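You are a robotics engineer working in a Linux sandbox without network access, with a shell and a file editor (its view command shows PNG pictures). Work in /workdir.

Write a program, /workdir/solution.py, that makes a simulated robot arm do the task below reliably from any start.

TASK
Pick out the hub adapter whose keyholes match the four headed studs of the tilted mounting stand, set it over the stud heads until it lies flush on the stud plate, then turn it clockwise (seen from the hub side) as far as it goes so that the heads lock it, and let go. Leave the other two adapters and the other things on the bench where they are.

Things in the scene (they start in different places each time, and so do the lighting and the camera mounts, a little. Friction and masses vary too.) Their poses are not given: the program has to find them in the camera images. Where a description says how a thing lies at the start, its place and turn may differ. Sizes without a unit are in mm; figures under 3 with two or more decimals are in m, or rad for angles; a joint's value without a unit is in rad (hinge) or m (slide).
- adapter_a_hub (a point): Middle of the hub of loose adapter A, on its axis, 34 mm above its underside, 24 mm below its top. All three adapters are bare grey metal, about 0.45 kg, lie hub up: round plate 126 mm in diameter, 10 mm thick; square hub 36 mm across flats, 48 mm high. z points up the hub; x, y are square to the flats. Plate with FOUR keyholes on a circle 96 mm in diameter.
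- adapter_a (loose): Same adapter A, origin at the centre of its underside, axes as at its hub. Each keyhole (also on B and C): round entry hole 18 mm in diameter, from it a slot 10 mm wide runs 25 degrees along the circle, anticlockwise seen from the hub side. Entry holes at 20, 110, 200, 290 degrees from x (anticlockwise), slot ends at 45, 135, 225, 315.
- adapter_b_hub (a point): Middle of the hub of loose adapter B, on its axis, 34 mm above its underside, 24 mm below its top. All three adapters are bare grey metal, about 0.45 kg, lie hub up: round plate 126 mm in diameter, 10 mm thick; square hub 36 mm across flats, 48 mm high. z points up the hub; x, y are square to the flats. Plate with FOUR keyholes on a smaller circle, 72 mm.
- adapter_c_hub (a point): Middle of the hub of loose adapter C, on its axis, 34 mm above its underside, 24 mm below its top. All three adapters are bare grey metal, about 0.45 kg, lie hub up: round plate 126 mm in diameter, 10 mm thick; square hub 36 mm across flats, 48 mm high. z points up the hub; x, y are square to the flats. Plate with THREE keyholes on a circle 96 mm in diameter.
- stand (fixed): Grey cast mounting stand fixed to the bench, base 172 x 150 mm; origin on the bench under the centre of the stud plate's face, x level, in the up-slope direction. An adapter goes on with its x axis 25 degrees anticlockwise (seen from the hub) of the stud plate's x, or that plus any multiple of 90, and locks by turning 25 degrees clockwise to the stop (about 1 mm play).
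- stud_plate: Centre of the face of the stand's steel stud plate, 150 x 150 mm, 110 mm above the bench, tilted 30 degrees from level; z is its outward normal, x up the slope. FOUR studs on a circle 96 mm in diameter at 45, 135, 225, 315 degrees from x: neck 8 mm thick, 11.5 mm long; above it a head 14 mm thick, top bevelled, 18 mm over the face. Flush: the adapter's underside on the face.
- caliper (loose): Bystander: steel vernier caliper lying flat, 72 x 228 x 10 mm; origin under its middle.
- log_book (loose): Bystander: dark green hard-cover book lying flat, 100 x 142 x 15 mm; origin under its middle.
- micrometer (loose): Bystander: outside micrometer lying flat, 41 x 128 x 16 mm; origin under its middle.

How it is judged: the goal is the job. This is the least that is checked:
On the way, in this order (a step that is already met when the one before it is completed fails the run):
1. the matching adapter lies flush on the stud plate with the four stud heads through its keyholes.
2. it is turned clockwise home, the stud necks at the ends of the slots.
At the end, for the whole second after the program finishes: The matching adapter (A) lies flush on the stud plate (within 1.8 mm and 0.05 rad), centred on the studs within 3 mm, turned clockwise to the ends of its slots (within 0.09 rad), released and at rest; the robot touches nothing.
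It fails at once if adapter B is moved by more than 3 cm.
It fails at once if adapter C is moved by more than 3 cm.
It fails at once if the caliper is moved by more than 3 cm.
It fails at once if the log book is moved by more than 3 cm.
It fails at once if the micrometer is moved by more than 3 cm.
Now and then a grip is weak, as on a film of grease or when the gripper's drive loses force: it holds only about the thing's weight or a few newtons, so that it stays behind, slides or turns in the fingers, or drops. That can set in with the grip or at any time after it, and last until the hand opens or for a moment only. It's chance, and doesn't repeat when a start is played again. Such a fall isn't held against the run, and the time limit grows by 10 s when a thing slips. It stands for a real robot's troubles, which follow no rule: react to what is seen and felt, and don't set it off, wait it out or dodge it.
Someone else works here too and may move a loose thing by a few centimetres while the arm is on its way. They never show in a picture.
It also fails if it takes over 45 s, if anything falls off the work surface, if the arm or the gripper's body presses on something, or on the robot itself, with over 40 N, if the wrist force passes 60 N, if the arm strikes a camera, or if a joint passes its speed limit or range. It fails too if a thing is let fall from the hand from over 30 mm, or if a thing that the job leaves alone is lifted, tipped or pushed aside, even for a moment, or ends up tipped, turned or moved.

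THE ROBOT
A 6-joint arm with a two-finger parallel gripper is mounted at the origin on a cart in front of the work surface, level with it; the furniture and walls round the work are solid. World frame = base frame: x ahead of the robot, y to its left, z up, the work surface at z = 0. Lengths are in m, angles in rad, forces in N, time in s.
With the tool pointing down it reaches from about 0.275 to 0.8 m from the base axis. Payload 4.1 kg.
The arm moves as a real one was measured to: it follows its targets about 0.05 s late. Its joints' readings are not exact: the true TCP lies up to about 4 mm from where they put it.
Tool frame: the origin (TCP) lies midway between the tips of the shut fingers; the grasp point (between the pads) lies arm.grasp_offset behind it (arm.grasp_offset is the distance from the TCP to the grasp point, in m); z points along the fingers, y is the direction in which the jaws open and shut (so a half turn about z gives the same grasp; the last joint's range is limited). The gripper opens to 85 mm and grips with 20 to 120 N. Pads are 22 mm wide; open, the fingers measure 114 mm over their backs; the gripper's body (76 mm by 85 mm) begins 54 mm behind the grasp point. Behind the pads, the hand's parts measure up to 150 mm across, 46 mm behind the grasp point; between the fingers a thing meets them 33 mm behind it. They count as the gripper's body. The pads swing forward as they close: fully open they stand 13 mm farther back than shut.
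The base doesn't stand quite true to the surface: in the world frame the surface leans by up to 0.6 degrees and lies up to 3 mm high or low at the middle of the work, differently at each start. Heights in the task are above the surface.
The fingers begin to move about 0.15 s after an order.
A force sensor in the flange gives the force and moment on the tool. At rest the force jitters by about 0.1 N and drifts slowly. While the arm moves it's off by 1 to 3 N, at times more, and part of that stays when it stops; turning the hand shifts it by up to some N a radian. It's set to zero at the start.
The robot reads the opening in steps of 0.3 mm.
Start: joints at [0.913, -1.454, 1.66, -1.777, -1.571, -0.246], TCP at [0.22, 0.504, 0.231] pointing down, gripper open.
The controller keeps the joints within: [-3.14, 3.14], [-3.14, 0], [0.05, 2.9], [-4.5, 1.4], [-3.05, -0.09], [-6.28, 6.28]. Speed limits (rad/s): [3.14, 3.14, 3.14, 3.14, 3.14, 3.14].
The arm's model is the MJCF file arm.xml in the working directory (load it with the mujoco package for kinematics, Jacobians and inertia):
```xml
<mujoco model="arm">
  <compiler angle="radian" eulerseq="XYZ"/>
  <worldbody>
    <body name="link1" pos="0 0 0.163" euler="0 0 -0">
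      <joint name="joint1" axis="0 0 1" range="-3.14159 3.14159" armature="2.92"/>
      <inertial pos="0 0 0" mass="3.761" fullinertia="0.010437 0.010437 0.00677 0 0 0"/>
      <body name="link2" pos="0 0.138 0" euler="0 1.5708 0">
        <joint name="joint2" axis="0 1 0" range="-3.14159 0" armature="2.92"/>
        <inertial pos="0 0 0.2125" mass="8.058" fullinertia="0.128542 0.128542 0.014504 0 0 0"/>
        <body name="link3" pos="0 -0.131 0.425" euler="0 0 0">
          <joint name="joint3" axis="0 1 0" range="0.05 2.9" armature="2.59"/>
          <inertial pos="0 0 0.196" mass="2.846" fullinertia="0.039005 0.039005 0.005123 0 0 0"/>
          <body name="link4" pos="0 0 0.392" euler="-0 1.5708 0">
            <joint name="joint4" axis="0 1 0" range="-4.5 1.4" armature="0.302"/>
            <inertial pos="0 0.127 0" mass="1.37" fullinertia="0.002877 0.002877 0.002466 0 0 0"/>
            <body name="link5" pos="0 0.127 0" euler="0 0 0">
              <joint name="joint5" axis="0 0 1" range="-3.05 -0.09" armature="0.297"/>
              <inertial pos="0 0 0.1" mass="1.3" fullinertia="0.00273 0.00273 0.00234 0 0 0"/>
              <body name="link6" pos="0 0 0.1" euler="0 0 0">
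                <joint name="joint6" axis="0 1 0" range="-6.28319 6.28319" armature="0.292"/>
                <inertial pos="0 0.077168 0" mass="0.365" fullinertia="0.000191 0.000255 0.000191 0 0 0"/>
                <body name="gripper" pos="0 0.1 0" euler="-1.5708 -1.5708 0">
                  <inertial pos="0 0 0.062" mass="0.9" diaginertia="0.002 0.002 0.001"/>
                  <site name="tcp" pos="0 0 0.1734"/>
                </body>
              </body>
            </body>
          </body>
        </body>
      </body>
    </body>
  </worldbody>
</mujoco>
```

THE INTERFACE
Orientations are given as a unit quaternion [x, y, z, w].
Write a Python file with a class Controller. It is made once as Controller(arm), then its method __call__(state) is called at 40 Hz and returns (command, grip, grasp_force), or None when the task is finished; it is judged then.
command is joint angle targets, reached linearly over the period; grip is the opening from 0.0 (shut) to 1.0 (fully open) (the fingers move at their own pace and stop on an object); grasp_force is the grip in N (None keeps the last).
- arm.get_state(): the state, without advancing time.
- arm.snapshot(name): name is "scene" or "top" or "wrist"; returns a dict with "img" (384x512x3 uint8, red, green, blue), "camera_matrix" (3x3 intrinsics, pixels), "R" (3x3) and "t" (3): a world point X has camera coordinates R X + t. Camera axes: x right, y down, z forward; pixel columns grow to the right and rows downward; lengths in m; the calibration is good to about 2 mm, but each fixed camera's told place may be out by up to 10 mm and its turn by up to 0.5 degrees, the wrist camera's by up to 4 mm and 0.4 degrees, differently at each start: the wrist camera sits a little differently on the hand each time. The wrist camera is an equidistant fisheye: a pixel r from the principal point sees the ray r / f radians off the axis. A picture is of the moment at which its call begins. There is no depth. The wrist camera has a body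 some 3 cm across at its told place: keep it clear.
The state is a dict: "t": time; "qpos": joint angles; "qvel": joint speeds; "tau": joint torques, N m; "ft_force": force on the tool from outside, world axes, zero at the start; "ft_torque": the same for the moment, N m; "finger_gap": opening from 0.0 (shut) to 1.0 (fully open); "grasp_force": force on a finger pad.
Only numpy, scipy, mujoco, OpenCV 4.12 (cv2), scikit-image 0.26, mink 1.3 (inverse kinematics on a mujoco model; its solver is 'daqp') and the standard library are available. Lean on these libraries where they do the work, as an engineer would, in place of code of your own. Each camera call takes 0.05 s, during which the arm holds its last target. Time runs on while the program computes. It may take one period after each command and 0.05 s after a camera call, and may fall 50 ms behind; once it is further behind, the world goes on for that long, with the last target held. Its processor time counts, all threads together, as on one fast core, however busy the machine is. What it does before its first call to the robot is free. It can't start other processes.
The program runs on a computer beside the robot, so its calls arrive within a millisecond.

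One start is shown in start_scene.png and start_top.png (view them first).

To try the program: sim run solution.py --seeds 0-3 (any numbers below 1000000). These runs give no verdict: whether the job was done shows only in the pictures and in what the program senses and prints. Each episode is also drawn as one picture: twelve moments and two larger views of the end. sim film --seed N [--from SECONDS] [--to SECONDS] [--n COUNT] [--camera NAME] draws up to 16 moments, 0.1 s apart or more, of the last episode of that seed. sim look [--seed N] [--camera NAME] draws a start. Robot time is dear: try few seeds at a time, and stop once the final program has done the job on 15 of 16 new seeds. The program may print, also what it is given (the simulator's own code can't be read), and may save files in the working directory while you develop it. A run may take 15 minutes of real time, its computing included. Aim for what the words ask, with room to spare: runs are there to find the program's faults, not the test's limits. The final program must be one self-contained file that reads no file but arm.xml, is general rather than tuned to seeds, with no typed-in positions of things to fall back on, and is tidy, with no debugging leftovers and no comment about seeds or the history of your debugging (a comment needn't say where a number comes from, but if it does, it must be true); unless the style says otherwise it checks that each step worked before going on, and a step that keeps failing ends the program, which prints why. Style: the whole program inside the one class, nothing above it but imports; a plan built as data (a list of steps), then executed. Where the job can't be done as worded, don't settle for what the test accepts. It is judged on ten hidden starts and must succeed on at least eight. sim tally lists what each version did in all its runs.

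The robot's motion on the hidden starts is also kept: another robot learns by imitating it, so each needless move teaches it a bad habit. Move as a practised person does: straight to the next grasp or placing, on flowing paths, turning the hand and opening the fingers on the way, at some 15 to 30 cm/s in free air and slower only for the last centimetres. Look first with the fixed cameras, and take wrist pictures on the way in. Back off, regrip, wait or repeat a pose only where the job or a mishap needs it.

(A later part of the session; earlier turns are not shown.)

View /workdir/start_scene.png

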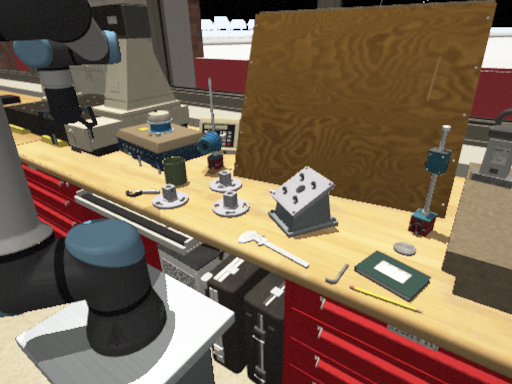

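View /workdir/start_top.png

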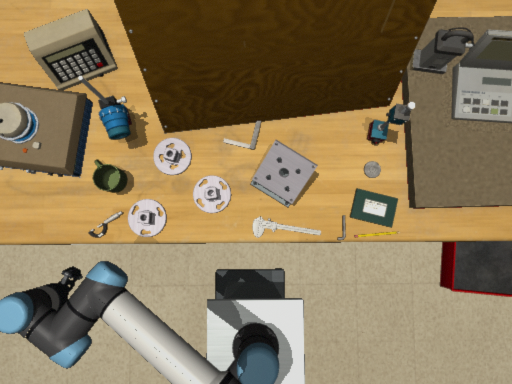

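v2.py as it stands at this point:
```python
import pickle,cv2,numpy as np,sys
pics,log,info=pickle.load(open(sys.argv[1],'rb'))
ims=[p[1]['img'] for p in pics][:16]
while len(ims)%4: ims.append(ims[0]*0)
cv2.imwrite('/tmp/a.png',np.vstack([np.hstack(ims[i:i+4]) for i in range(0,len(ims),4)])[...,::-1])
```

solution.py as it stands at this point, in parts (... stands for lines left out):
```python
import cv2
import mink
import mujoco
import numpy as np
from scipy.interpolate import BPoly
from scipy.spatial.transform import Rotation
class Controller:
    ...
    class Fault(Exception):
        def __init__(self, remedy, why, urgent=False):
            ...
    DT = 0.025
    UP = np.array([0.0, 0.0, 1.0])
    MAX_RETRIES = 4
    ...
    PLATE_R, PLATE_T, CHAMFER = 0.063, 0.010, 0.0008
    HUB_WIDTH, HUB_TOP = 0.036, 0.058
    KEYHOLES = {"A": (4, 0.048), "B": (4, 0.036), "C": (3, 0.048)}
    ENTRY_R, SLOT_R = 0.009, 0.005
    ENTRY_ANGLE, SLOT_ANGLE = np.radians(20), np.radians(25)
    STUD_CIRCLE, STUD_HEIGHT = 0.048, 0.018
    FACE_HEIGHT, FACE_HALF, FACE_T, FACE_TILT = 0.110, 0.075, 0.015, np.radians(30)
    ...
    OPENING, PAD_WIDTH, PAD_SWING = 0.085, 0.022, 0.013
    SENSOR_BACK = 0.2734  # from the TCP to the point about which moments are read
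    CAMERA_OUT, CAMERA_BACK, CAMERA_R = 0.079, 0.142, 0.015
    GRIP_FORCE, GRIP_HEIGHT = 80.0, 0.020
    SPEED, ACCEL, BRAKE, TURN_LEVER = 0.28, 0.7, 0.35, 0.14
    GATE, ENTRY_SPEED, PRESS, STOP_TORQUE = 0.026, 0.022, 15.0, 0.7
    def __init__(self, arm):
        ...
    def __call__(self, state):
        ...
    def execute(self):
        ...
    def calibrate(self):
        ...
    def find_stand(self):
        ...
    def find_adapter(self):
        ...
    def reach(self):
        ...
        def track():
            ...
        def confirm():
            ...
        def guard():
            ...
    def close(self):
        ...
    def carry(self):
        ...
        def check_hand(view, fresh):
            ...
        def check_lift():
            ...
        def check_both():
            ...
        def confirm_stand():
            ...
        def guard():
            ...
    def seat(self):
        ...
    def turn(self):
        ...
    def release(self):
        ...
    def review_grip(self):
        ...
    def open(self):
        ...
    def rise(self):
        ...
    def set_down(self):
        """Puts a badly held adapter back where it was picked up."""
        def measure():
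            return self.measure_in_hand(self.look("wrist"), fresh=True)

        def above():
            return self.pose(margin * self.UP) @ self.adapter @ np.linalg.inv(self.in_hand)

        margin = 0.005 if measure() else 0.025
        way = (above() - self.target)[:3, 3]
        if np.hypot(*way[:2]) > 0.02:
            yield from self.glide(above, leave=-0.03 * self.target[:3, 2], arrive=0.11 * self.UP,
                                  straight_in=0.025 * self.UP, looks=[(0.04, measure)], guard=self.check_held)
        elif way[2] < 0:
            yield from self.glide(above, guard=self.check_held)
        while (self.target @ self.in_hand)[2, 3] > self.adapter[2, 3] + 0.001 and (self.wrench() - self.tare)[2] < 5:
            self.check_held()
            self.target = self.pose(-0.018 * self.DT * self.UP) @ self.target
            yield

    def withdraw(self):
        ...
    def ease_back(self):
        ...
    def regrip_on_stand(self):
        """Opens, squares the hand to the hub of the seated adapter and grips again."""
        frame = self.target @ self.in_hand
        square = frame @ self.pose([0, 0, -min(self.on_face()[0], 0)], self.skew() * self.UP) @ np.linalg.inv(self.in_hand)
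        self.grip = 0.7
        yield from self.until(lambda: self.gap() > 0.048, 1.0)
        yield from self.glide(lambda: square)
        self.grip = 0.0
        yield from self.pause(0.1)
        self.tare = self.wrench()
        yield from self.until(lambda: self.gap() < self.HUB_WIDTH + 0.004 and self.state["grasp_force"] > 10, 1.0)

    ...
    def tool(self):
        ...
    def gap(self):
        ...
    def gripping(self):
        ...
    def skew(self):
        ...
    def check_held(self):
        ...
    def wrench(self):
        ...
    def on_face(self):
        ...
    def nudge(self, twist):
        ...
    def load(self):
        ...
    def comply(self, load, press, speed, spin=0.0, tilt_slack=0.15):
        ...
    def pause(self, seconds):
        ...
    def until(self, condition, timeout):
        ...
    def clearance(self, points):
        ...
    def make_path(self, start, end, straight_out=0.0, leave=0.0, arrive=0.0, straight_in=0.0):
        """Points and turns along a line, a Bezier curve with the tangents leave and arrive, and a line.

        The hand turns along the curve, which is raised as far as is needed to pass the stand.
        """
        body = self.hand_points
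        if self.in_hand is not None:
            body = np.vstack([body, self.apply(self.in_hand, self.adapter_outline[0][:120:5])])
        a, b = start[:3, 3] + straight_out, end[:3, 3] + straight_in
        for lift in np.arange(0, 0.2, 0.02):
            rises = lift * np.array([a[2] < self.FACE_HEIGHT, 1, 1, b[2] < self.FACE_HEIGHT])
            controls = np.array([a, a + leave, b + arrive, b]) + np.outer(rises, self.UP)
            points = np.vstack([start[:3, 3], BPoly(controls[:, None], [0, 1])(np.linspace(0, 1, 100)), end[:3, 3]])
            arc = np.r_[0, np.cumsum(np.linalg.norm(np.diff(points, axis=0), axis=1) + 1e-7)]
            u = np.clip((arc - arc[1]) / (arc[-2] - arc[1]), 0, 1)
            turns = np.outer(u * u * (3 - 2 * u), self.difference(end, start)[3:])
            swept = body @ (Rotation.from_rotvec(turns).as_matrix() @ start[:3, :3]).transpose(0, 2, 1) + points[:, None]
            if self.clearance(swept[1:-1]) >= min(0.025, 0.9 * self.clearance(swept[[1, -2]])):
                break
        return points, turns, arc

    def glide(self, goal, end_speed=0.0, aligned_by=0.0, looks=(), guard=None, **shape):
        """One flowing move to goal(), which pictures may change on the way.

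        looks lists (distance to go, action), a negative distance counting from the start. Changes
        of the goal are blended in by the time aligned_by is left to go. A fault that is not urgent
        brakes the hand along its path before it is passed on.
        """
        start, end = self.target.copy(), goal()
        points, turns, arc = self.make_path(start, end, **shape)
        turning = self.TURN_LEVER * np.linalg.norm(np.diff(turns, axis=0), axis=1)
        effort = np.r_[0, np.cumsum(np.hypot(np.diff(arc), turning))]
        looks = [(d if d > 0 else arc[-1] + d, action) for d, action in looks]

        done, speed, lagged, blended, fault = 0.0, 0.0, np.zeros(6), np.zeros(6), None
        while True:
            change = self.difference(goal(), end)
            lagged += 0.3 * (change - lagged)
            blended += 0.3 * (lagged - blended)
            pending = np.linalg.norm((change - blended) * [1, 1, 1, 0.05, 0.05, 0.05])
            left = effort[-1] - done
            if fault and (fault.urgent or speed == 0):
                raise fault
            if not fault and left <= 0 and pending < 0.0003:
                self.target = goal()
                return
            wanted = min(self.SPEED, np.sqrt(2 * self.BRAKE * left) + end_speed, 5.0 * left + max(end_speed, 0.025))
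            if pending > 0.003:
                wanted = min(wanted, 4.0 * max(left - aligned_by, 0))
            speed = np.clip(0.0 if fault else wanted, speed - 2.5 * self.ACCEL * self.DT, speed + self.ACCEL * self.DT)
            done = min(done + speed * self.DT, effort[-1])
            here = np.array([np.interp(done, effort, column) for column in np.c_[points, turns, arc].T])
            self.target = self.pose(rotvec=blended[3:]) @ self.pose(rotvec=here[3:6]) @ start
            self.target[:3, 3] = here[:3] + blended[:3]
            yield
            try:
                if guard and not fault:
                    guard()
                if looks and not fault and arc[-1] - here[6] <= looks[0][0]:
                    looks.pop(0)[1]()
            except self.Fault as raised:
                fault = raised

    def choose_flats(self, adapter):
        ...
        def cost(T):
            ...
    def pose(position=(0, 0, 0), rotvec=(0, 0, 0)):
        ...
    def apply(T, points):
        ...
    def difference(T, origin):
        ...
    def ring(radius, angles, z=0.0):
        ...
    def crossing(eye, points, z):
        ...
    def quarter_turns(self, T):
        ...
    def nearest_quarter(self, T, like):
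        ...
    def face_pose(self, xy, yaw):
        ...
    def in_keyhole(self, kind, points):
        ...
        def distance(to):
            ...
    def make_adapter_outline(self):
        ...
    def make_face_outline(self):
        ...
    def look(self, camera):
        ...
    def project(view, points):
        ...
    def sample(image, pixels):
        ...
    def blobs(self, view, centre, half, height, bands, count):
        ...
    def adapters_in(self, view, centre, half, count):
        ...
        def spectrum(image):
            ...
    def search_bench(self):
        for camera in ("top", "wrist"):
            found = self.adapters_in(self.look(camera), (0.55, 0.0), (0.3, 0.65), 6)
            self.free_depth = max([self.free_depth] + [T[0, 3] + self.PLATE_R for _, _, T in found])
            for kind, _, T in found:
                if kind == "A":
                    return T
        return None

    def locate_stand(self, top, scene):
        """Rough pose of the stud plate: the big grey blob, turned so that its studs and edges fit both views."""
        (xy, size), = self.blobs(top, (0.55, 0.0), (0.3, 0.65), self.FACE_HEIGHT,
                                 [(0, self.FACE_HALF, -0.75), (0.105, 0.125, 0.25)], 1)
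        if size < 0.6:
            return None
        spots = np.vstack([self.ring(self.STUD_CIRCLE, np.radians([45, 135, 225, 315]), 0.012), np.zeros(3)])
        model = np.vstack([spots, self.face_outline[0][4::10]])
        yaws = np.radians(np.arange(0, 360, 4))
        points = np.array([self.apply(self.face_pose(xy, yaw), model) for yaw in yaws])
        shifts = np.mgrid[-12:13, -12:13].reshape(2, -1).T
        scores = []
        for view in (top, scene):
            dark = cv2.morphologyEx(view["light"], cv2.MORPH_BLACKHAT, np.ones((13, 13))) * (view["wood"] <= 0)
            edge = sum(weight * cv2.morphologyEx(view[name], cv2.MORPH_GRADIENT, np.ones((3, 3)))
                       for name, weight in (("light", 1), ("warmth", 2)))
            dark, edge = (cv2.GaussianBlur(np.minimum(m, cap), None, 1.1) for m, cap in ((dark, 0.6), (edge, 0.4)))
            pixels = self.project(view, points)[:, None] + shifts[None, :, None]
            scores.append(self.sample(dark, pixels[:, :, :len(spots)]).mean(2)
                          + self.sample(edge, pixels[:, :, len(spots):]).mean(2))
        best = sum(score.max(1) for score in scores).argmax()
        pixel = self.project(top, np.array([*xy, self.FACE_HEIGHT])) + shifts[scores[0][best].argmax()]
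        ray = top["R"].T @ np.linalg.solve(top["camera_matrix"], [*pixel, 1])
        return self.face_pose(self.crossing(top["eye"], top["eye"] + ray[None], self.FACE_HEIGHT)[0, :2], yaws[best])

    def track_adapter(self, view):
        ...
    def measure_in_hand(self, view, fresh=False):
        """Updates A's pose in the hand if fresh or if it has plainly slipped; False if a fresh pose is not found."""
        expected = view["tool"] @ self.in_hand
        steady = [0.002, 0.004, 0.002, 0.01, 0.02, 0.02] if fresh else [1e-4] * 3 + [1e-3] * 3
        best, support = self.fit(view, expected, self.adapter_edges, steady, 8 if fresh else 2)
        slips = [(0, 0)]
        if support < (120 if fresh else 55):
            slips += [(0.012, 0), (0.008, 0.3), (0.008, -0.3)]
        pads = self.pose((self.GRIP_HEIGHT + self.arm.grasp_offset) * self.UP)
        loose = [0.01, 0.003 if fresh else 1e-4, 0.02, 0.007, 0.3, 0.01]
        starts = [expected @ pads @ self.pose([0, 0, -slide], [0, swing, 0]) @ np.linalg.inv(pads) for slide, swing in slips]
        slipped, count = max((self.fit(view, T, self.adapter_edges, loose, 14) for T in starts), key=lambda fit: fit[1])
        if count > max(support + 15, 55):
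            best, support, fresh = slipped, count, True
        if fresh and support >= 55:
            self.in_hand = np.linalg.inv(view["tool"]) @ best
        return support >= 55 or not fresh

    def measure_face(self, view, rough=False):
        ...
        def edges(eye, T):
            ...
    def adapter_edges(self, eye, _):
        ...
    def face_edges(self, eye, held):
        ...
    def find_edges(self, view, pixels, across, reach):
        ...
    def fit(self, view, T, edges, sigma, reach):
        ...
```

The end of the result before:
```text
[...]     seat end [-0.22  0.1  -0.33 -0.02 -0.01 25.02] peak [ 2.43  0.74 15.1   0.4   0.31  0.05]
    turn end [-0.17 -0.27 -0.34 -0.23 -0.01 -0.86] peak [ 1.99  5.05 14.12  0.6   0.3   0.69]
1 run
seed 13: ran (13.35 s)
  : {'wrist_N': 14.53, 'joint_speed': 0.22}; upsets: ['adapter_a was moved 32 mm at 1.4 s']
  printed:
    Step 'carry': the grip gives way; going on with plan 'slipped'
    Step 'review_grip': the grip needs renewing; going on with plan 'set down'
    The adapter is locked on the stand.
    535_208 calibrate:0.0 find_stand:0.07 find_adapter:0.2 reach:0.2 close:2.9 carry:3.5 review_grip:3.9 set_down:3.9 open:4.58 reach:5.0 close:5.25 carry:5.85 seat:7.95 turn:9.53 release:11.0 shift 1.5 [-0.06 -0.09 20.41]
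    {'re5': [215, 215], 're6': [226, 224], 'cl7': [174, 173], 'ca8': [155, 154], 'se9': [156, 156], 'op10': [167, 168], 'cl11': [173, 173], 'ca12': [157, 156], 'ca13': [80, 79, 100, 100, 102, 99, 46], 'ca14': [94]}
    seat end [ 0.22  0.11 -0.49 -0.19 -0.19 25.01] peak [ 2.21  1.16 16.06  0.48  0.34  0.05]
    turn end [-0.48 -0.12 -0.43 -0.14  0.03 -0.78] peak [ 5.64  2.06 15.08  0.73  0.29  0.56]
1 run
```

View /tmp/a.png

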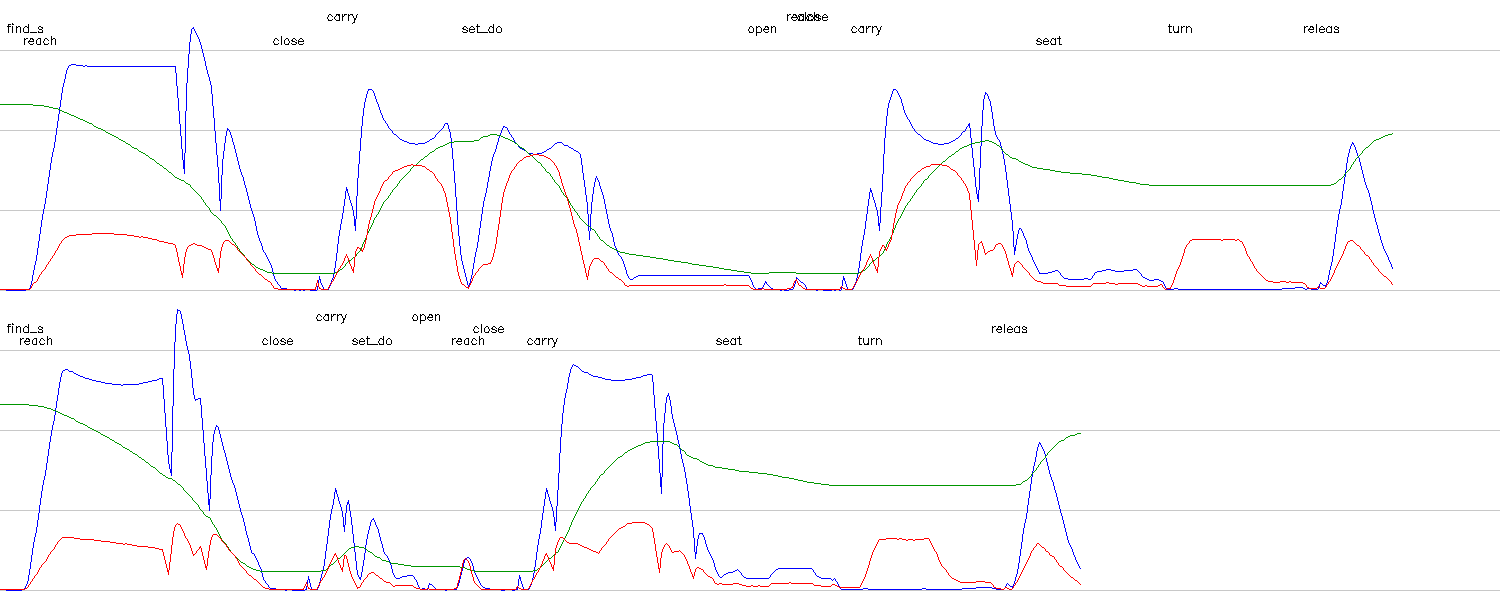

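```bash
cd /workdir; python - <<'E'
s=open('solution.py').read()
def rep(a,b):
    global s
    assert s.count(a)==1,a
    s=s.replace(a,b)
rep("lagged += 0.3 *","lagged += 0.22 *");rep("blended += 0.3 *","blended += 0.22 *")
rep('''            return self.measure_in_hand(self.look("wrist"), fresh=True)
''','''            nonlocal margin
            if self.measure_in_hand(self.look("wrist"), fresh=True):
                margin = 0.005
''')
rep("        margin = 0.005 if measure() else 0.025\n","        margin = 0.025\n        measure()\n")
rep('''        square = frame @ self.pose([0, 0, -min(self.on_face()[0], 0)], self.skew() * self.UP) @ np.linalg.inv(self.in_hand)
''','''        sunk = max(-self.on_face()[0], 0.0)
        square = frame @ self.pose(sunk * self.UP, self.skew() * self.UP) @ np.linalg.inv(self.in_hand)
''')
rep('''            swept = body @ (Rotation.from_rotvec(turns).as_matrix() @ start[:3, :3]).transpose(0, 2, 1) + points[:, None]
''','''            rotations = Rotation.from_rotvec(turns).as_matrix() @ start[:3, :3]
            swept = body @ rotations.transpose(0, 2, 1) + points[:, None]
''')
rep('''        starts = [expected @ pads @ self.pose([0, 0, -slide], [0, swing, 0]) @ np.linalg.inv(pads) for slide, swing in slips]
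''','''        starts = [expected @ pads @ self.pose([0, 0, -slide], [0, swing, 0]) @ np.linalg.inv(pads)
                  for slide, swing in slips]
''')
open('solution.py','w').write(s)
E
sed -n 1,470p solution.py; awk 'length>120{print FILENAME": "FNR}' solution.py
```

```text
import cv2
import mink
import mujoco
import numpy as np
from scipy.interpolate import BPoly
from scipy.spatial.transform import Rotation


class Controller:
    """Locks the matching keyhole adapter onto the studs of the tilted stand.

    Poses are 4x4 matrices. Each step of the plan is a generator that yields once per control
    period and raises a Fault when its check fails; the fault names the plan to go on with.
    """

    class Fault(Exception):
        def __init__(self, remedy, why, urgent=False):
            super().__init__(why)
            self.remedy, self.urgent = remedy, urgent

    DT = 0.025
    UP = np.array([0.0, 0.0, 1.0])
    MAX_RETRIES = 4

    # The parts.
    PLATE_R, PLATE_T, CHAMFER = 0.063, 0.010, 0.0008
    HUB_WIDTH, HUB_TOP = 0.036, 0.058
    KEYHOLES = {"A": (4, 0.048), "B": (4, 0.036), "C": (3, 0.048)}
    ENTRY_R, SLOT_R = 0.009, 0.005
    ENTRY_ANGLE, SLOT_ANGLE = np.radians(20), np.radians(25)
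    STUD_CIRCLE, STUD_HEIGHT = 0.048, 0.018
    FACE_HEIGHT, FACE_HALF, FACE_T, FACE_TILT = 0.110, 0.075, 0.015, np.radians(30)

    # The hand and its motion.
    OPENING, PAD_WIDTH, PAD_SWING = 0.085, 0.022, 0.013
    SENSOR_BACK = 0.2734  # from the TCP to the point about which moments are read
    CAMERA_OUT, CAMERA_BACK, CAMERA_R = 0.079, 0.142, 0.015
    GRIP_FORCE, GRIP_HEIGHT = 80.0, 0.020
    SPEED, ACCEL, BRAKE, TURN_LEVER = 0.28, 0.7, 0.35, 0.14
    GATE, ENTRY_SPEED, PRESS, STOP_TORQUE = 0.026, 0.022, 15.0, 0.7

    def __init__(self, arm):
        self.arm = arm
        self.model = mujoco.MjModel.from_xml_path("arm.xml")
        self.sensed = mink.Configuration(self.model)
        self.commanded = mink.Configuration(self.model)
        self.tcp_task = mink.FrameTask("tcp", "site", position_cost=1.0, orientation_cost=0.3)
        self.limits = [mink.ConfigurationLimit(self.model),
                       mink.VelocityLimit(self.model, {f"joint{i}": 1.3 for i in range(1, 7)})]
        self.adapter_outline = self.make_adapter_outline()
        self.face_outline = self.make_face_outline()
        self.hand_points = np.array([[x * i, y * j, z] for i in (-1, 1) for j in (-1, 0, 1) for x, y, z in
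                                     ((0.011, 0.057, -0.013), (0.02, 0.075, -0.065), (0.038, 0.043, -0.073))]
                                    + [[self.CAMERA_OUT + self.CAMERA_R, 0, self.CAMERA_R - self.CAMERA_BACK]])
        self.grasp = self.pose([0, 0, self.GRIP_HEIGHT], [np.pi, 0, 0])

        self.state = arm.get_state()
        self.commanded.update(self.state["qpos"])
        self.home = self.tool()
        self.target = self.home.copy()
        self.grip = 1.0
        self.adapter = None      # adapter A in the world, while it lies on the bench
        self.in_hand = None      # adapter A in the tool frame, while it is held
        self.face = None         # the stud plate in the world
        self.free_depth = 0.0    # how far ahead of the robot the bench is known to be clear
        self.camera_shift = 0.0  # the wrist camera's mounting error along the jaws
        self.square_gap = None   # the finger gap with the pads flat on the hub
        self.tare = np.zeros(6)

        lock = [self.turn, self.release]
        mount = [self.carry, self.seat, *lock]
        pick = [self.reach, self.close]
        self.plans = {
            "start": [self.calibrate, self.find_stand, self.find_adapter, *pick, *mount],
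            "search": [self.rise, self.find_adapter, *pick, *mount],
            "regrip": [self.open, *pick, *mount],
            "set down": [self.set_down, self.open, *pick, *mount],
            "slipped": [self.review_grip, *mount],
            "realign": [self.withdraw, *mount],
            "reseat": [self.ease_back, self.seat, *lock],
            "retighten": [self.regrip_on_stand, self.seat, *lock],
        }
        self.program = self.execute()

    def __call__(self, state):
        self.state = state
        if next(self.program, "finished") == "finished":
            return None
        self.tcp_task.set_target(mink.SE3.from_matrix(self.target))
        for _ in range(2):
            velocity = mink.solve_ik(self.commanded, [self.tcp_task], self.DT, "daqp", 1e-8, limits=self.limits)
            self.commanded.integrate_inplace(velocity, self.DT)
        return self.commanded.q.copy(), self.grip, self.GRIP_FORCE

    def execute(self):
        steps, failures = list(self.plans["start"]), {}
        while steps:
            step = steps.pop(0)
            try:
                yield from step()
            except self.Fault as fault:
                name = step.__name__
                failures[name] = failures.get(name, 0) + 1
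                if fault.remedy is None or failures[name] > self.MAX_RETRIES:
                    print(f"Giving up in step '{name}': {fault}")
                    return
                print(f"Step '{name}': {fault}; going on with plan '{fault.remedy}'")
                steps = list(self.plans[fault.remedy])
        print("The adapter is locked on the stand.")

    # ------------------------------------------------------------------ steps

    def calibrate(self):
        """Measures the wrist camera's sideways error on the open pads, so that closing won't shove the adapter."""
        view = self.look("wrist")
        across, shifts = np.arange(-0.009, 0.009, 0.00025), []
        for side in (-1, 1):
            tip = np.stack(np.broadcast_arrays(np.linspace(-0.008, 0.008, 12)[:, None],
                                               side * (self.OPENING / 2 + across), -self.PAD_SWING), -1)
            light = self.sample(view["light"], self.project(view, self.apply(view["tool"], tip)))
            edge = np.diff(np.median(np.minimum(light, np.log(90)), axis=0)).argmin()
            shifts.append(side * across[edge:edge + 2].mean())
        if abs(shifts[0] - shifts[1]) < 0.005:
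            self.camera_shift += np.mean(shifts)
        yield

    def find_stand(self):
        self.face = self.locate_stand(self.look("top"), self.look("scene"))
        if self.face is None:
            raise self.Fault("start", "the stand is not to be seen")
        yield

    def find_adapter(self):
        """Finds A on the bench, moving the arm out of the picture only if it is in the way."""
        for share in (0.0, 0.5, 1.0):
            if share:
                way = share * self.difference(self.home, self.target)
                aside = self.pose(rotvec=way[3:]) @ self.target
                aside[:3, 3] = self.target[:3, 3] + way[:3]
                yield from self.glide(lambda: aside, leave=0.05 * self.UP)
            self.adapter = self.search_bench()
            if self.adapter is not None:
                return
        raise self.Fault(None, "adapter A does not lie hub up anywhere on the bench")

    def reach(self):
        """Brings the open fingers round the hub, following the adapter with the wrist camera."""
        rest = self.state["ft_force"].copy()
        offset = self.apply(np.linalg.inv(self.adapter), self.target[:3, 3])
        drop = offset[2] - self.GRIP_HEIGHT

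        def track():
            seen = self.track_adapter(self.look("wrist"))
            if seen is not None:
                self.adapter = seen
            return seen is not None

        def confirm():
            if not track():
                raise self.Fault("search", "adapter A is not under the hand")

        def guard():
            if np.linalg.norm(self.state["ft_force"] - rest) > 15:
                raise self.Fault("search", "the fingers met something on the way down", urgent=True)

        axis = self.adapter[:3, 2]
        if np.hypot(*offset[:2]) < 0.015 and drop < 0.06:
            self.adapter = self.nearest_quarter(self.adapter, self.target)
            path = {}
        else:
            self.adapter = self.choose_flats(self.adapter)
            path = dict(straight_out=max(0.0, 0.06 - drop) * self.UP, leave=np.clip(0.1 - drop, 0, 0.03) * self.UP,
                        arrive=np.clip(np.hypot(*offset[:2]) / 2, 0.01, 0.08) * axis, straight_in=0.055 * axis,
                        aligned_by=0.045, looks=[(0.17, track)] * int(drop > 0.15) + [(0.075, confirm)])
        yield from self.glide(lambda: self.adapter @ self.grasp, guard=guard, **path)

    def close(self):
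        """Grips the hub; the fingers' delay leaves time to see that it is still between them."""
        self.grip = 0.0
        yield
        seen = self.track_adapter(self.look("wrist"))
        if seen is None:
            raise self.Fault("search", "adapter A is not between the fingers")
        shift = np.linalg.norm(seen[:3, 3] - self.adapter[:3, 3])
        self.adapter = seen
        if shift > 0.007:
            raise self.Fault("regrip", "adapter A has been moved")
        self.tare = self.wrench()
        yield from self.until(self.gripping, 1.0)
        yield from self.pause(0.075)
        if not self.gripping():
            raise self.Fault("regrip", f"no firm grip on the flats (gap {self.gap() * 1000:.0f} mm)")
        self.in_hand, self.square_gap = np.linalg.inv(self.tool()) @ self.adapter, self.gap()

    def carry(self):
        """Takes the adapter to just above the stud heads, measuring both parts on the way."""
        normal = self.face[:3, 2]
        from_bench = (self.target @ self.in_hand)[2, 3] < 0.06
        gate = self.pose([0, 0, self.GATE], [0, 0, self.SLOT_ANGLE])

        def check_hand(view, fresh):
            if not self.measure_in_hand(view, fresh):
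                raise self.Fault("set down", "the adapter is not where it should be in the hand")
            if -self.in_hand[2, 2] < np.cos(0.2) or self.in_hand[2, 3] > self.GRIP_HEIGHT + 0.015:
                raise self.Fault("set down", "the adapter has slipped too far in the fingers")

        def check_lift():
            before = self.in_hand
            check_hand(self.look("wrist"), fresh=True)
            if from_bench and self.in_hand[2, 3] - before[2, 3] > 0.004:
                raise self.Fault("set down", "the adapter stays behind in the fingers")

        def check_both():
            view = self.look("wrist")
            check_hand(view, fresh=False)
            self.measure_face(view, rough=True)

        def confirm_stand():
            view = self.look("wrist")
            if not (self.measure_face(view) or self.measure_face(view, rough=True)):
                raise self.Fault("realign", "the stud plate's edges are not to be seen")

        def guard():
            self.check_held()
            if np.linalg.norm((self.wrench() - self.tare)[:3]) > 22:
                raise self.Fault("realign", "the adapter met something on the way", urgent=True)
            if not self.gripping():
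                raise self.Fault("slipped", "the grip gives way")

        path = dict(straight_out=0.025 * self.UP, leave=0.11 * self.UP) if from_bench else {}
        yield from self.glide(lambda: self.face @ gate @ np.linalg.inv(self.in_hand), **path,
                              arrive=0.06 * normal, straight_in=0.02 * normal, end_speed=self.ENTRY_SPEED,
                              looks=[(-0.018, check_lift), (0.08, check_both), (0.016, confirm_stand)],
                              guard=guard)
        self.tare = None

    def seat(self):
        """Lowers the entry holes over the heads and presses the adapter flat on the face."""
        if self.tare is None:
            readings = []
            for _ in range(6):
                self.nudge([0, 0, -self.ENTRY_SPEED, 0, 0, 0])
                yield
                readings.append(self.wrench())
            self.tare = np.mean(readings[2:], axis=0)
        pressed = flat = 0
        for _ in range(int(5.0 / self.DT)):
            self.check_held()
            height, load = self.on_face()[0], self.load()
            firm = load[2] > 0.6 * self.PRESS
            pressed += firm
            flat = flat + 1 if firm and np.hypot(*load[3:5]) < 0.03 * load[2] else 0
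            patience = 0.3 if height < 0.001 else 2.5 if height < 0.008 else 0.6
            if (flat >= 4 and height < 0.003) or pressed * self.DT > patience:
                break
            contact_near = height < 0.004 or abs(height - self.STUD_HEIGHT - 0.001) < 0.003
            self.comply(load, self.PRESS, 0.01 if contact_near else self.ENTRY_SPEED)
            yield
        if height > 0.003 or not pressed:
            raise self.Fault("realign", f"the adapter stops {height * 1000:.1f} mm above the face")
        normal = (self.target @ self.in_hand)[:3, :3].T @ self.face[:3, 2]
        self.in_hand = self.in_hand @ self.pose(rotvec=np.cross(self.UP, normal))

    def turn(self):
        """Turns clockwise, pressing lightly, until the necks meet the ends of the slots."""
        rate, stalled = 0.0, 0
        doubt = 2 * self.skew()  # a hub that is askew from the outset may lead as well as lag
        while True:
            self.check_held()
            angle, load = self.on_face()[1] + self.skew(), self.load()
            if self.skew() > 0.2 or angle < -0.09:
                raise self.Fault("retighten", "the hub turns in the fingers")
            if load[5] > self.STOP_TORQUE and angle < 0.035 + min(doubt, 0.12):
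                return
            stalled += load[5] > 0.6 * self.STOP_TORQUE
            if stalled * self.DT > 1.5:
                raise self.Fault("reseat" if self.gripping() else "retighten",
                                 f"the turn sticks {np.degrees(angle):.0f} degrees short of the stop")
            rate = min(rate + 2.5 * self.DT, np.clip(4.5 * angle, 0.08, 0.55),
                       max(0.6 * (1.3 * self.STOP_TORQUE - load[5]), -0.05))
            self.comply(load, 0.7 * self.PRESS, 0.01, spin=-rate, tilt_slack=0.45)
            yield

    def release(self):
        self.grip = 0.75
        for _ in range(int(1.0 / self.DT)):
            if self.gap() > self.HUB_WIDTH + 0.008:
                break
            self.comply(self.load(), 0.0, 0.0)
            yield
        else:
            raise self.Fault(None, "the fingers do not open")
        clear = self.target @ self.pose([0, 0, -0.075])
        yield from self.glide(lambda: clear)

    # --------------------------------------------------------------- remedies

    def review_grip(self):
        """After a felt slip: carries on only if the grip is firm and the adapter well clear of the bench."""
        yield from self.until(lambda: self.state["grasp_force"] > 1 or self.gap() < self.HUB_WIDTH - 0.008, 0.3)
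        self.check_held()
        if not self.gripping() or (self.target @ self.in_hand)[2, 3] < 0.06:
            raise self.Fault("set down", "the grip needs renewing")
        if np.linalg.norm((self.target @ self.in_hand - self.face)[:3, 3]) < 0.12:
            yield from self.withdraw()

    def open(self):
        self.grip, self.in_hand = 1.0, None
        yield from self.until(lambda: self.gap() > 0.07, 1.0)
        seen = self.track_adapter(self.look("wrist"))
        if seen is None:
            raise self.Fault("search", "adapter A is not under the hand")
        self.adapter = seen

    def rise(self):
        """Opens the hand and lifts it clear of the hubs."""
        self.grip, self.in_hand = 1.0, None
        rise = max(0.10 - self.target[2, 3], 0.06 - self.clearance(self.target[:3, 3]))
        if rise > 0:
            clear = self.target @ self.pose([0, 0, -rise])
            yield from self.glide(lambda: clear)
        yield from self.until(lambda: self.gap() > 0.07, 1.0)

    def set_down(self):
        """Puts a badly held adapter back where it was picked up."""
        def measure():
            nonlocal margin
            if self.measure_in_hand(self.look("wrist"), fresh=True):
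                margin = 0.005

        def above():
            return self.pose(margin * self.UP) @ self.adapter @ np.linalg.inv(self.in_hand)

        margin = 0.025
        measure()
        way = (above() - self.target)[:3, 3]
        if np.hypot(*way[:2]) > 0.02:
            yield from self.glide(above, leave=-0.03 * self.target[:3, 2], arrive=0.11 * self.UP,
                                  straight_in=0.025 * self.UP, looks=[(0.04, measure)], guard=self.check_held)
        elif way[2] < 0:
            yield from self.glide(above, guard=self.check_held)
        while (self.target @ self.in_hand)[2, 3] > self.adapter[2, 3] + 0.001 and (self.wrench() - self.tare)[2] < 5:
            self.check_held()
            self.target = self.pose(-0.018 * self.DT * self.UP) @ self.target
            yield

    def withdraw(self):
        """Backs off the studs to the side of the stand, where the adapter shows against the bench."""
        aside = self.face @ self.pose([-0.04, 0.12, 0.075], [0, 0, self.SLOT_ANGLE]) @ np.linalg.inv(self.in_hand)
        normal = self.face[:3, 2]
        yield from self.glide(lambda: aside, straight_out=0.03 * normal, leave=0.03 * normal, guard=self.check_held)
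        self.tare = self.wrench()

    def ease_back(self):
        """Turns back a little, off whatever stopped the turn."""
        for _ in range(12):
            self.comply(self.load(), 0.3 * self.PRESS, 0.01, spin=0.25 * (self.on_face()[1] < self.SLOT_ANGLE))
            yield

    def regrip_on_stand(self):
        """Opens, squares the hand to the hub of the seated adapter and grips again."""
        frame = self.target @ self.in_hand
        sunk = max(-self.on_face()[0], 0.0)
        square = frame @ self.pose(sunk * self.UP, self.skew() * self.UP) @ np.linalg.inv(self.in_hand)
        self.grip = 0.7
        yield from self.until(lambda: self.gap() > 0.048, 1.0)
        yield from self.glide(lambda: square)
        self.grip = 0.0
        yield from self.pause(0.1)
        self.tare = self.wrench()
        yield from self.until(lambda: self.gap() < self.HUB_WIDTH + 0.004 and self.state["grasp_force"] > 10, 1.0)

    # ----------------------------------------------------- sensing and moving

    def tool(self):
        self.sensed.update(self.state["qpos"])
        return self.sensed.get_transform_frame_to_world("tcp", "site").as_matrix()

    def gap(self):
        return self.state["finger_gap"] * self.OPENING

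    def gripping(self):
        return abs(self.gap() - self.HUB_WIDTH) < 0.002 and self.state["grasp_force"] > 0.75 * self.GRIP_FORCE

    def skew(self):
        """The angle by which the hub has prised the pads apart."""
        return max(self.gap() - self.square_gap, 0.0) / self.PAD_WIDTH

    def check_held(self):
        if self.gap() < self.HUB_WIDTH - 0.008:
            raise self.Fault("search", "the adapter has slipped out of the fingers")

    def wrench(self):
        return np.concatenate([self.state["ft_force"], self.state["ft_torque"]])

    def on_face(self):
        """The held adapter's height above the face, and the angle it has still to turn."""
        T = np.linalg.inv(self.face) @ self.tool() @ self.in_hand
        return T[2, 3], np.arctan2(T[1, 0], T[0, 0])

    def nudge(self, twist):
        """Moves the held adapter for one period at a velocity given in its own frame."""
        step = np.asarray(twist) * self.DT
        self.target = self.target @ self.in_hand @ self.pose(step[:3], step[3:]) @ np.linalg.inv(self.in_hand)

    def load(self):
        """Force and moment on the held adapter, in its own frame."""
        tool = self.tool()
        frame = tool @ self.in_hand
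        force, moment = np.split(self.wrench() - self.tare, 2)
        moment = moment - np.cross(frame[:3, 3] - self.apply(tool, -self.SENSOR_BACK * self.UP), force)
        return np.r_[force @ frame[:3, :3], moment @ frame[:3, :3]]

    def comply(self, load, press, speed, spin=0.0, tilt_slack=0.15):
        """One period of admittance control: sinks at speed until it presses, gives way sideways and rolls flat."""
        slack = np.array([2.0, 2.0, tilt_slack, tilt_slack])
        excess = load[[0, 1, 3, 4]] - np.clip(load[[0, 1, 3, 4]], -slack, slack)
        slide, roll = 4e-4 * excess[:2], np.clip(0.06 * excess[2:], -0.05, 0.05)
        sink = (3e-4 * (press - load[2]) + speed * np.clip(1 - load[2] / 4.0, 0, 1)
                + 0.7 * self.PLATE_R * np.linalg.norm(roll) * (load[2] < press))
        self.nudge([*slide, -sink, *roll, spin])

    def pause(self, seconds):
        for _ in range(round(seconds / self.DT)):
            yield

    def until(self, condition, timeout):
        for _ in range(round(timeout / self.DT)):
            if condition():
                return
            yield

    def clearance(self, points):
        """Least distance from the points to the stand's block or its studs."""
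        local = self.apply(np.linalg.inv(self.face), points.reshape(-1, 3))
        level_x = local[:, 0] * np.cos(self.FACE_TILT) - local[:, 2] * np.sin(self.FACE_TILT)
        block = np.c_[np.abs(np.c_[level_x, local[:, 1]]) - self.FACE_HALF, local[:, 2]]
        studs = np.c_[np.hypot(local[:, 0], local[:, 1]) - self.STUD_CIRCLE - self.ENTRY_R,
                      local[:, 2] - self.STUD_HEIGHT]
        return min(np.linalg.norm(np.maximum(gaps, 0), axis=1).min() for gaps in (block, studs))

    def make_path(self, start, end, straight_out=0.0, leave=0.0, arrive=0.0, straight_in=0.0):
        """Points and turns along a line, a Bezier curve with the tangents leave and arrive, and a line.

        The hand turns along the curve, which is raised as far as is needed to pass the stand.
        """
        body = self.hand_points
        if self.in_hand is not None:
            body = np.vstack([body, self.apply(self.in_hand, self.adapter_outline[0][:120:5])])
        a, b = start[:3, 3] + straight_out, end[:3, 3] + straight_in
        for lift in np.arange(0, 0.2, 0.02):
            rises = lift * np.array([a[2] < self.FACE_HEIGHT, 1, 1, b[2] < self.FACE_HEIGHT])
            controls = np.array([a, a + leave, b + arrive, b]) + np.outer(rises, self.UP)
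            points = np.vstack([start[:3, 3], BPoly(controls[:, None], [0, 1])(np.linspace(0, 1, 100)), end[:3, 3]])
            arc = np.r_[0, np.cumsum(np.linalg.norm(np.diff(points, axis=0), axis=1) + 1e-7)]
            u = np.clip((arc - arc[1]) / (arc[-2] - arc[1]), 0, 1)
            turns = np.outer(u * u * (3 - 2 * u), self.difference(end, start)[3:])
            rotations = Rotation.from_rotvec(turns).as_matrix() @ start[:3, :3]
            swept = body @ rotations.transpose(0, 2, 1) + points[:, None]
            if self.clearance(swept[1:-1]) >= min(0.025, 0.9 * self.clearance(swept[[1, -2]])):
                break
        return points, turns, arc

    def glide(self, goal, end_speed=0.0, aligned_by=0.0, looks=(), guard=None, **shape):
        """One flowing move to goal(), which pictures may change on the way.

        looks lists (distance to go, action), a negative distance counting from the start. Changes
        of the goal are blended in by the time aligned_by is left to go. A fault that is not urgent
        brakes the hand along its path before it is passed on.
        """
```

```bash
cd /workdir; python - <<'E'
s=open('solution.py').read()
def rep(a,b):
    global s
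    assert s.count(a)==1,a
    s=s.replace(a,b)
rep('''            if not self.gripping():
                raise self.Fault("slipped"''','''            at_studs = np.linalg.norm((self.target @ self.in_hand - self.face)[:3, 3]) < self.GATE + 0.015
            if not (self.gripping() or at_studs):
                raise self.Fault("slipped"''')
rep("self.apply(self.in_hand, self.adapter_outline[0][:120:5])","self.apply(self.in_hand, self.ring(self.PLATE_R, np.arange(24) * np.pi / 12))")
rep("    MAX_RETRIES = 4\n","    MAX_RETRIES = 4\n    WORKSPACE = (0.55, 0.0), (0.3, 0.65)  # centre and half sizes of the area that the arm can work in\n")
s=s.replace("(0.55, 0.0), (0.3, 0.65), ","*self.WORKSPACE, ")
rep("    SPEED, ACCEL, BRAKE, TURN_LEVER = 0.28, 0.7, 0.35, 0.14\n    GATE, ENTRY_SPEED, PRESS, STOP_TORQUE = 0.026, 0.022, 15.0, 0.7\n",
"""    SPEED, ACCEL, BRAKE = 0.28, 0.7, 0.35
    TURN_LEVER = 0.14     # path length that a radian of turning counts for
    GATE = 0.026          # height above the face at which the adapter is handed over to force control
    ENTRY_SPEED, PRESS, STOP_TORQUE = 0.022, 15.0, 0.7
""")
open('solution.py','w').write(s)
E
grep -n WORKSPACE solution.py; awk 'length>120{print FNR}' solution.py; rm pics/*; sim run solution.py --seeds 100-107 | grep -v "drawn, pic" | sed 's/peaks (.*limit)//'
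cat > ends.py <<'E'
import cv2,glob,sys,numpy as np
ims=[]
for s in range(int(sys.argv[1]),int(sys.argv[2])+1):
    im=cv2.imread(sorted(glob.glob(f'pics/*_{s}.png'))[-1]);h=im.shape[0]
    a=cv2.resize(im[h-400:h-140,170:430],(400,400),interpolation=cv2.INTER_CUBIC);b=cv2.resize(im[h-350:h-120,720:1120],None,fx=1.5,fy=400/230)
    cv2.putText(a,str(s),(5,20),0,.7,(255,255,255),2);ims.append(np.hstack([a,b]))
cv2.imwrite('/tmp/a.png',np.vstack([np.hstack(ims[i:i+2]) for i in range(0,len(ims),2)]))
E
python ends.py 100 107
```

View /tmp/a.png

```text
24:    WORKSPACE = (0.55, 0.0), (0.3, 0.65)  # centre and half sizes of the area that the arm can work in
662:            found = self.adapters_in(self.look(camera), *self.WORKSPACE, 6)
671:        (xy, size), = self.blobs(top, *self.WORKSPACE, self.FACE_HEIGHT,
seed 100: ran (11.44 s, 0.07 s of it while the program computed)
  : {'wrist_N': 11.91, 'joint_speed': 0.32}
  printed:
    The adapter is locked on the stand.
seed 101: ran (12.03 s, 0.06 s of it while the program computed)
  : {'wrist_N': 10.05, 'joint_speed': 0.3}
  printed:
    The adapter is locked on the stand.
seed 102: ran (11.12 s, 0.07 s of it while the program computed)
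  : {'wrist_N': 12.56, 'joint_speed': 0.19}; upsets: ['adapter_a was moved 26 mm at 1.5 s']
  printed:
    The adapter is locked on the stand.
seed 103: ran (11.32 s)
  : {'wrist_N': 11.98, 'joint_speed': 0.23}; upsets: ['adapter_a was moved 18 mm at 1.6 s']
  printed:
    The adapter is locked on the stand.
seed 104: ran (11.42 s)
  : {'wrist_N': 11.92, 'joint_speed': 0.27}
  printed:
    The adapter is locked on the stand.
seed 105: ran (11.47 s, 0.05 s of it while the program computed)
  : {'wrist_N': 13.05, 'joint_speed': 0.17}; upsets: ['adapter_a was moved 29 mm at 1.6 s']
  printed:
    The adapter is locked on the stand.
seed 106: ran (11.22 s)
  : {'wrist_N': 11.46, 'joint_speed': 0.16}
  printed:
    The adapter is locked on the stand.
seed 107: ran (11.4 s)
  : {'wrist_N': 12.49, 'joint_speed': 0.33}
  printed:
    The adapter is locked on the stand.
8 run
```

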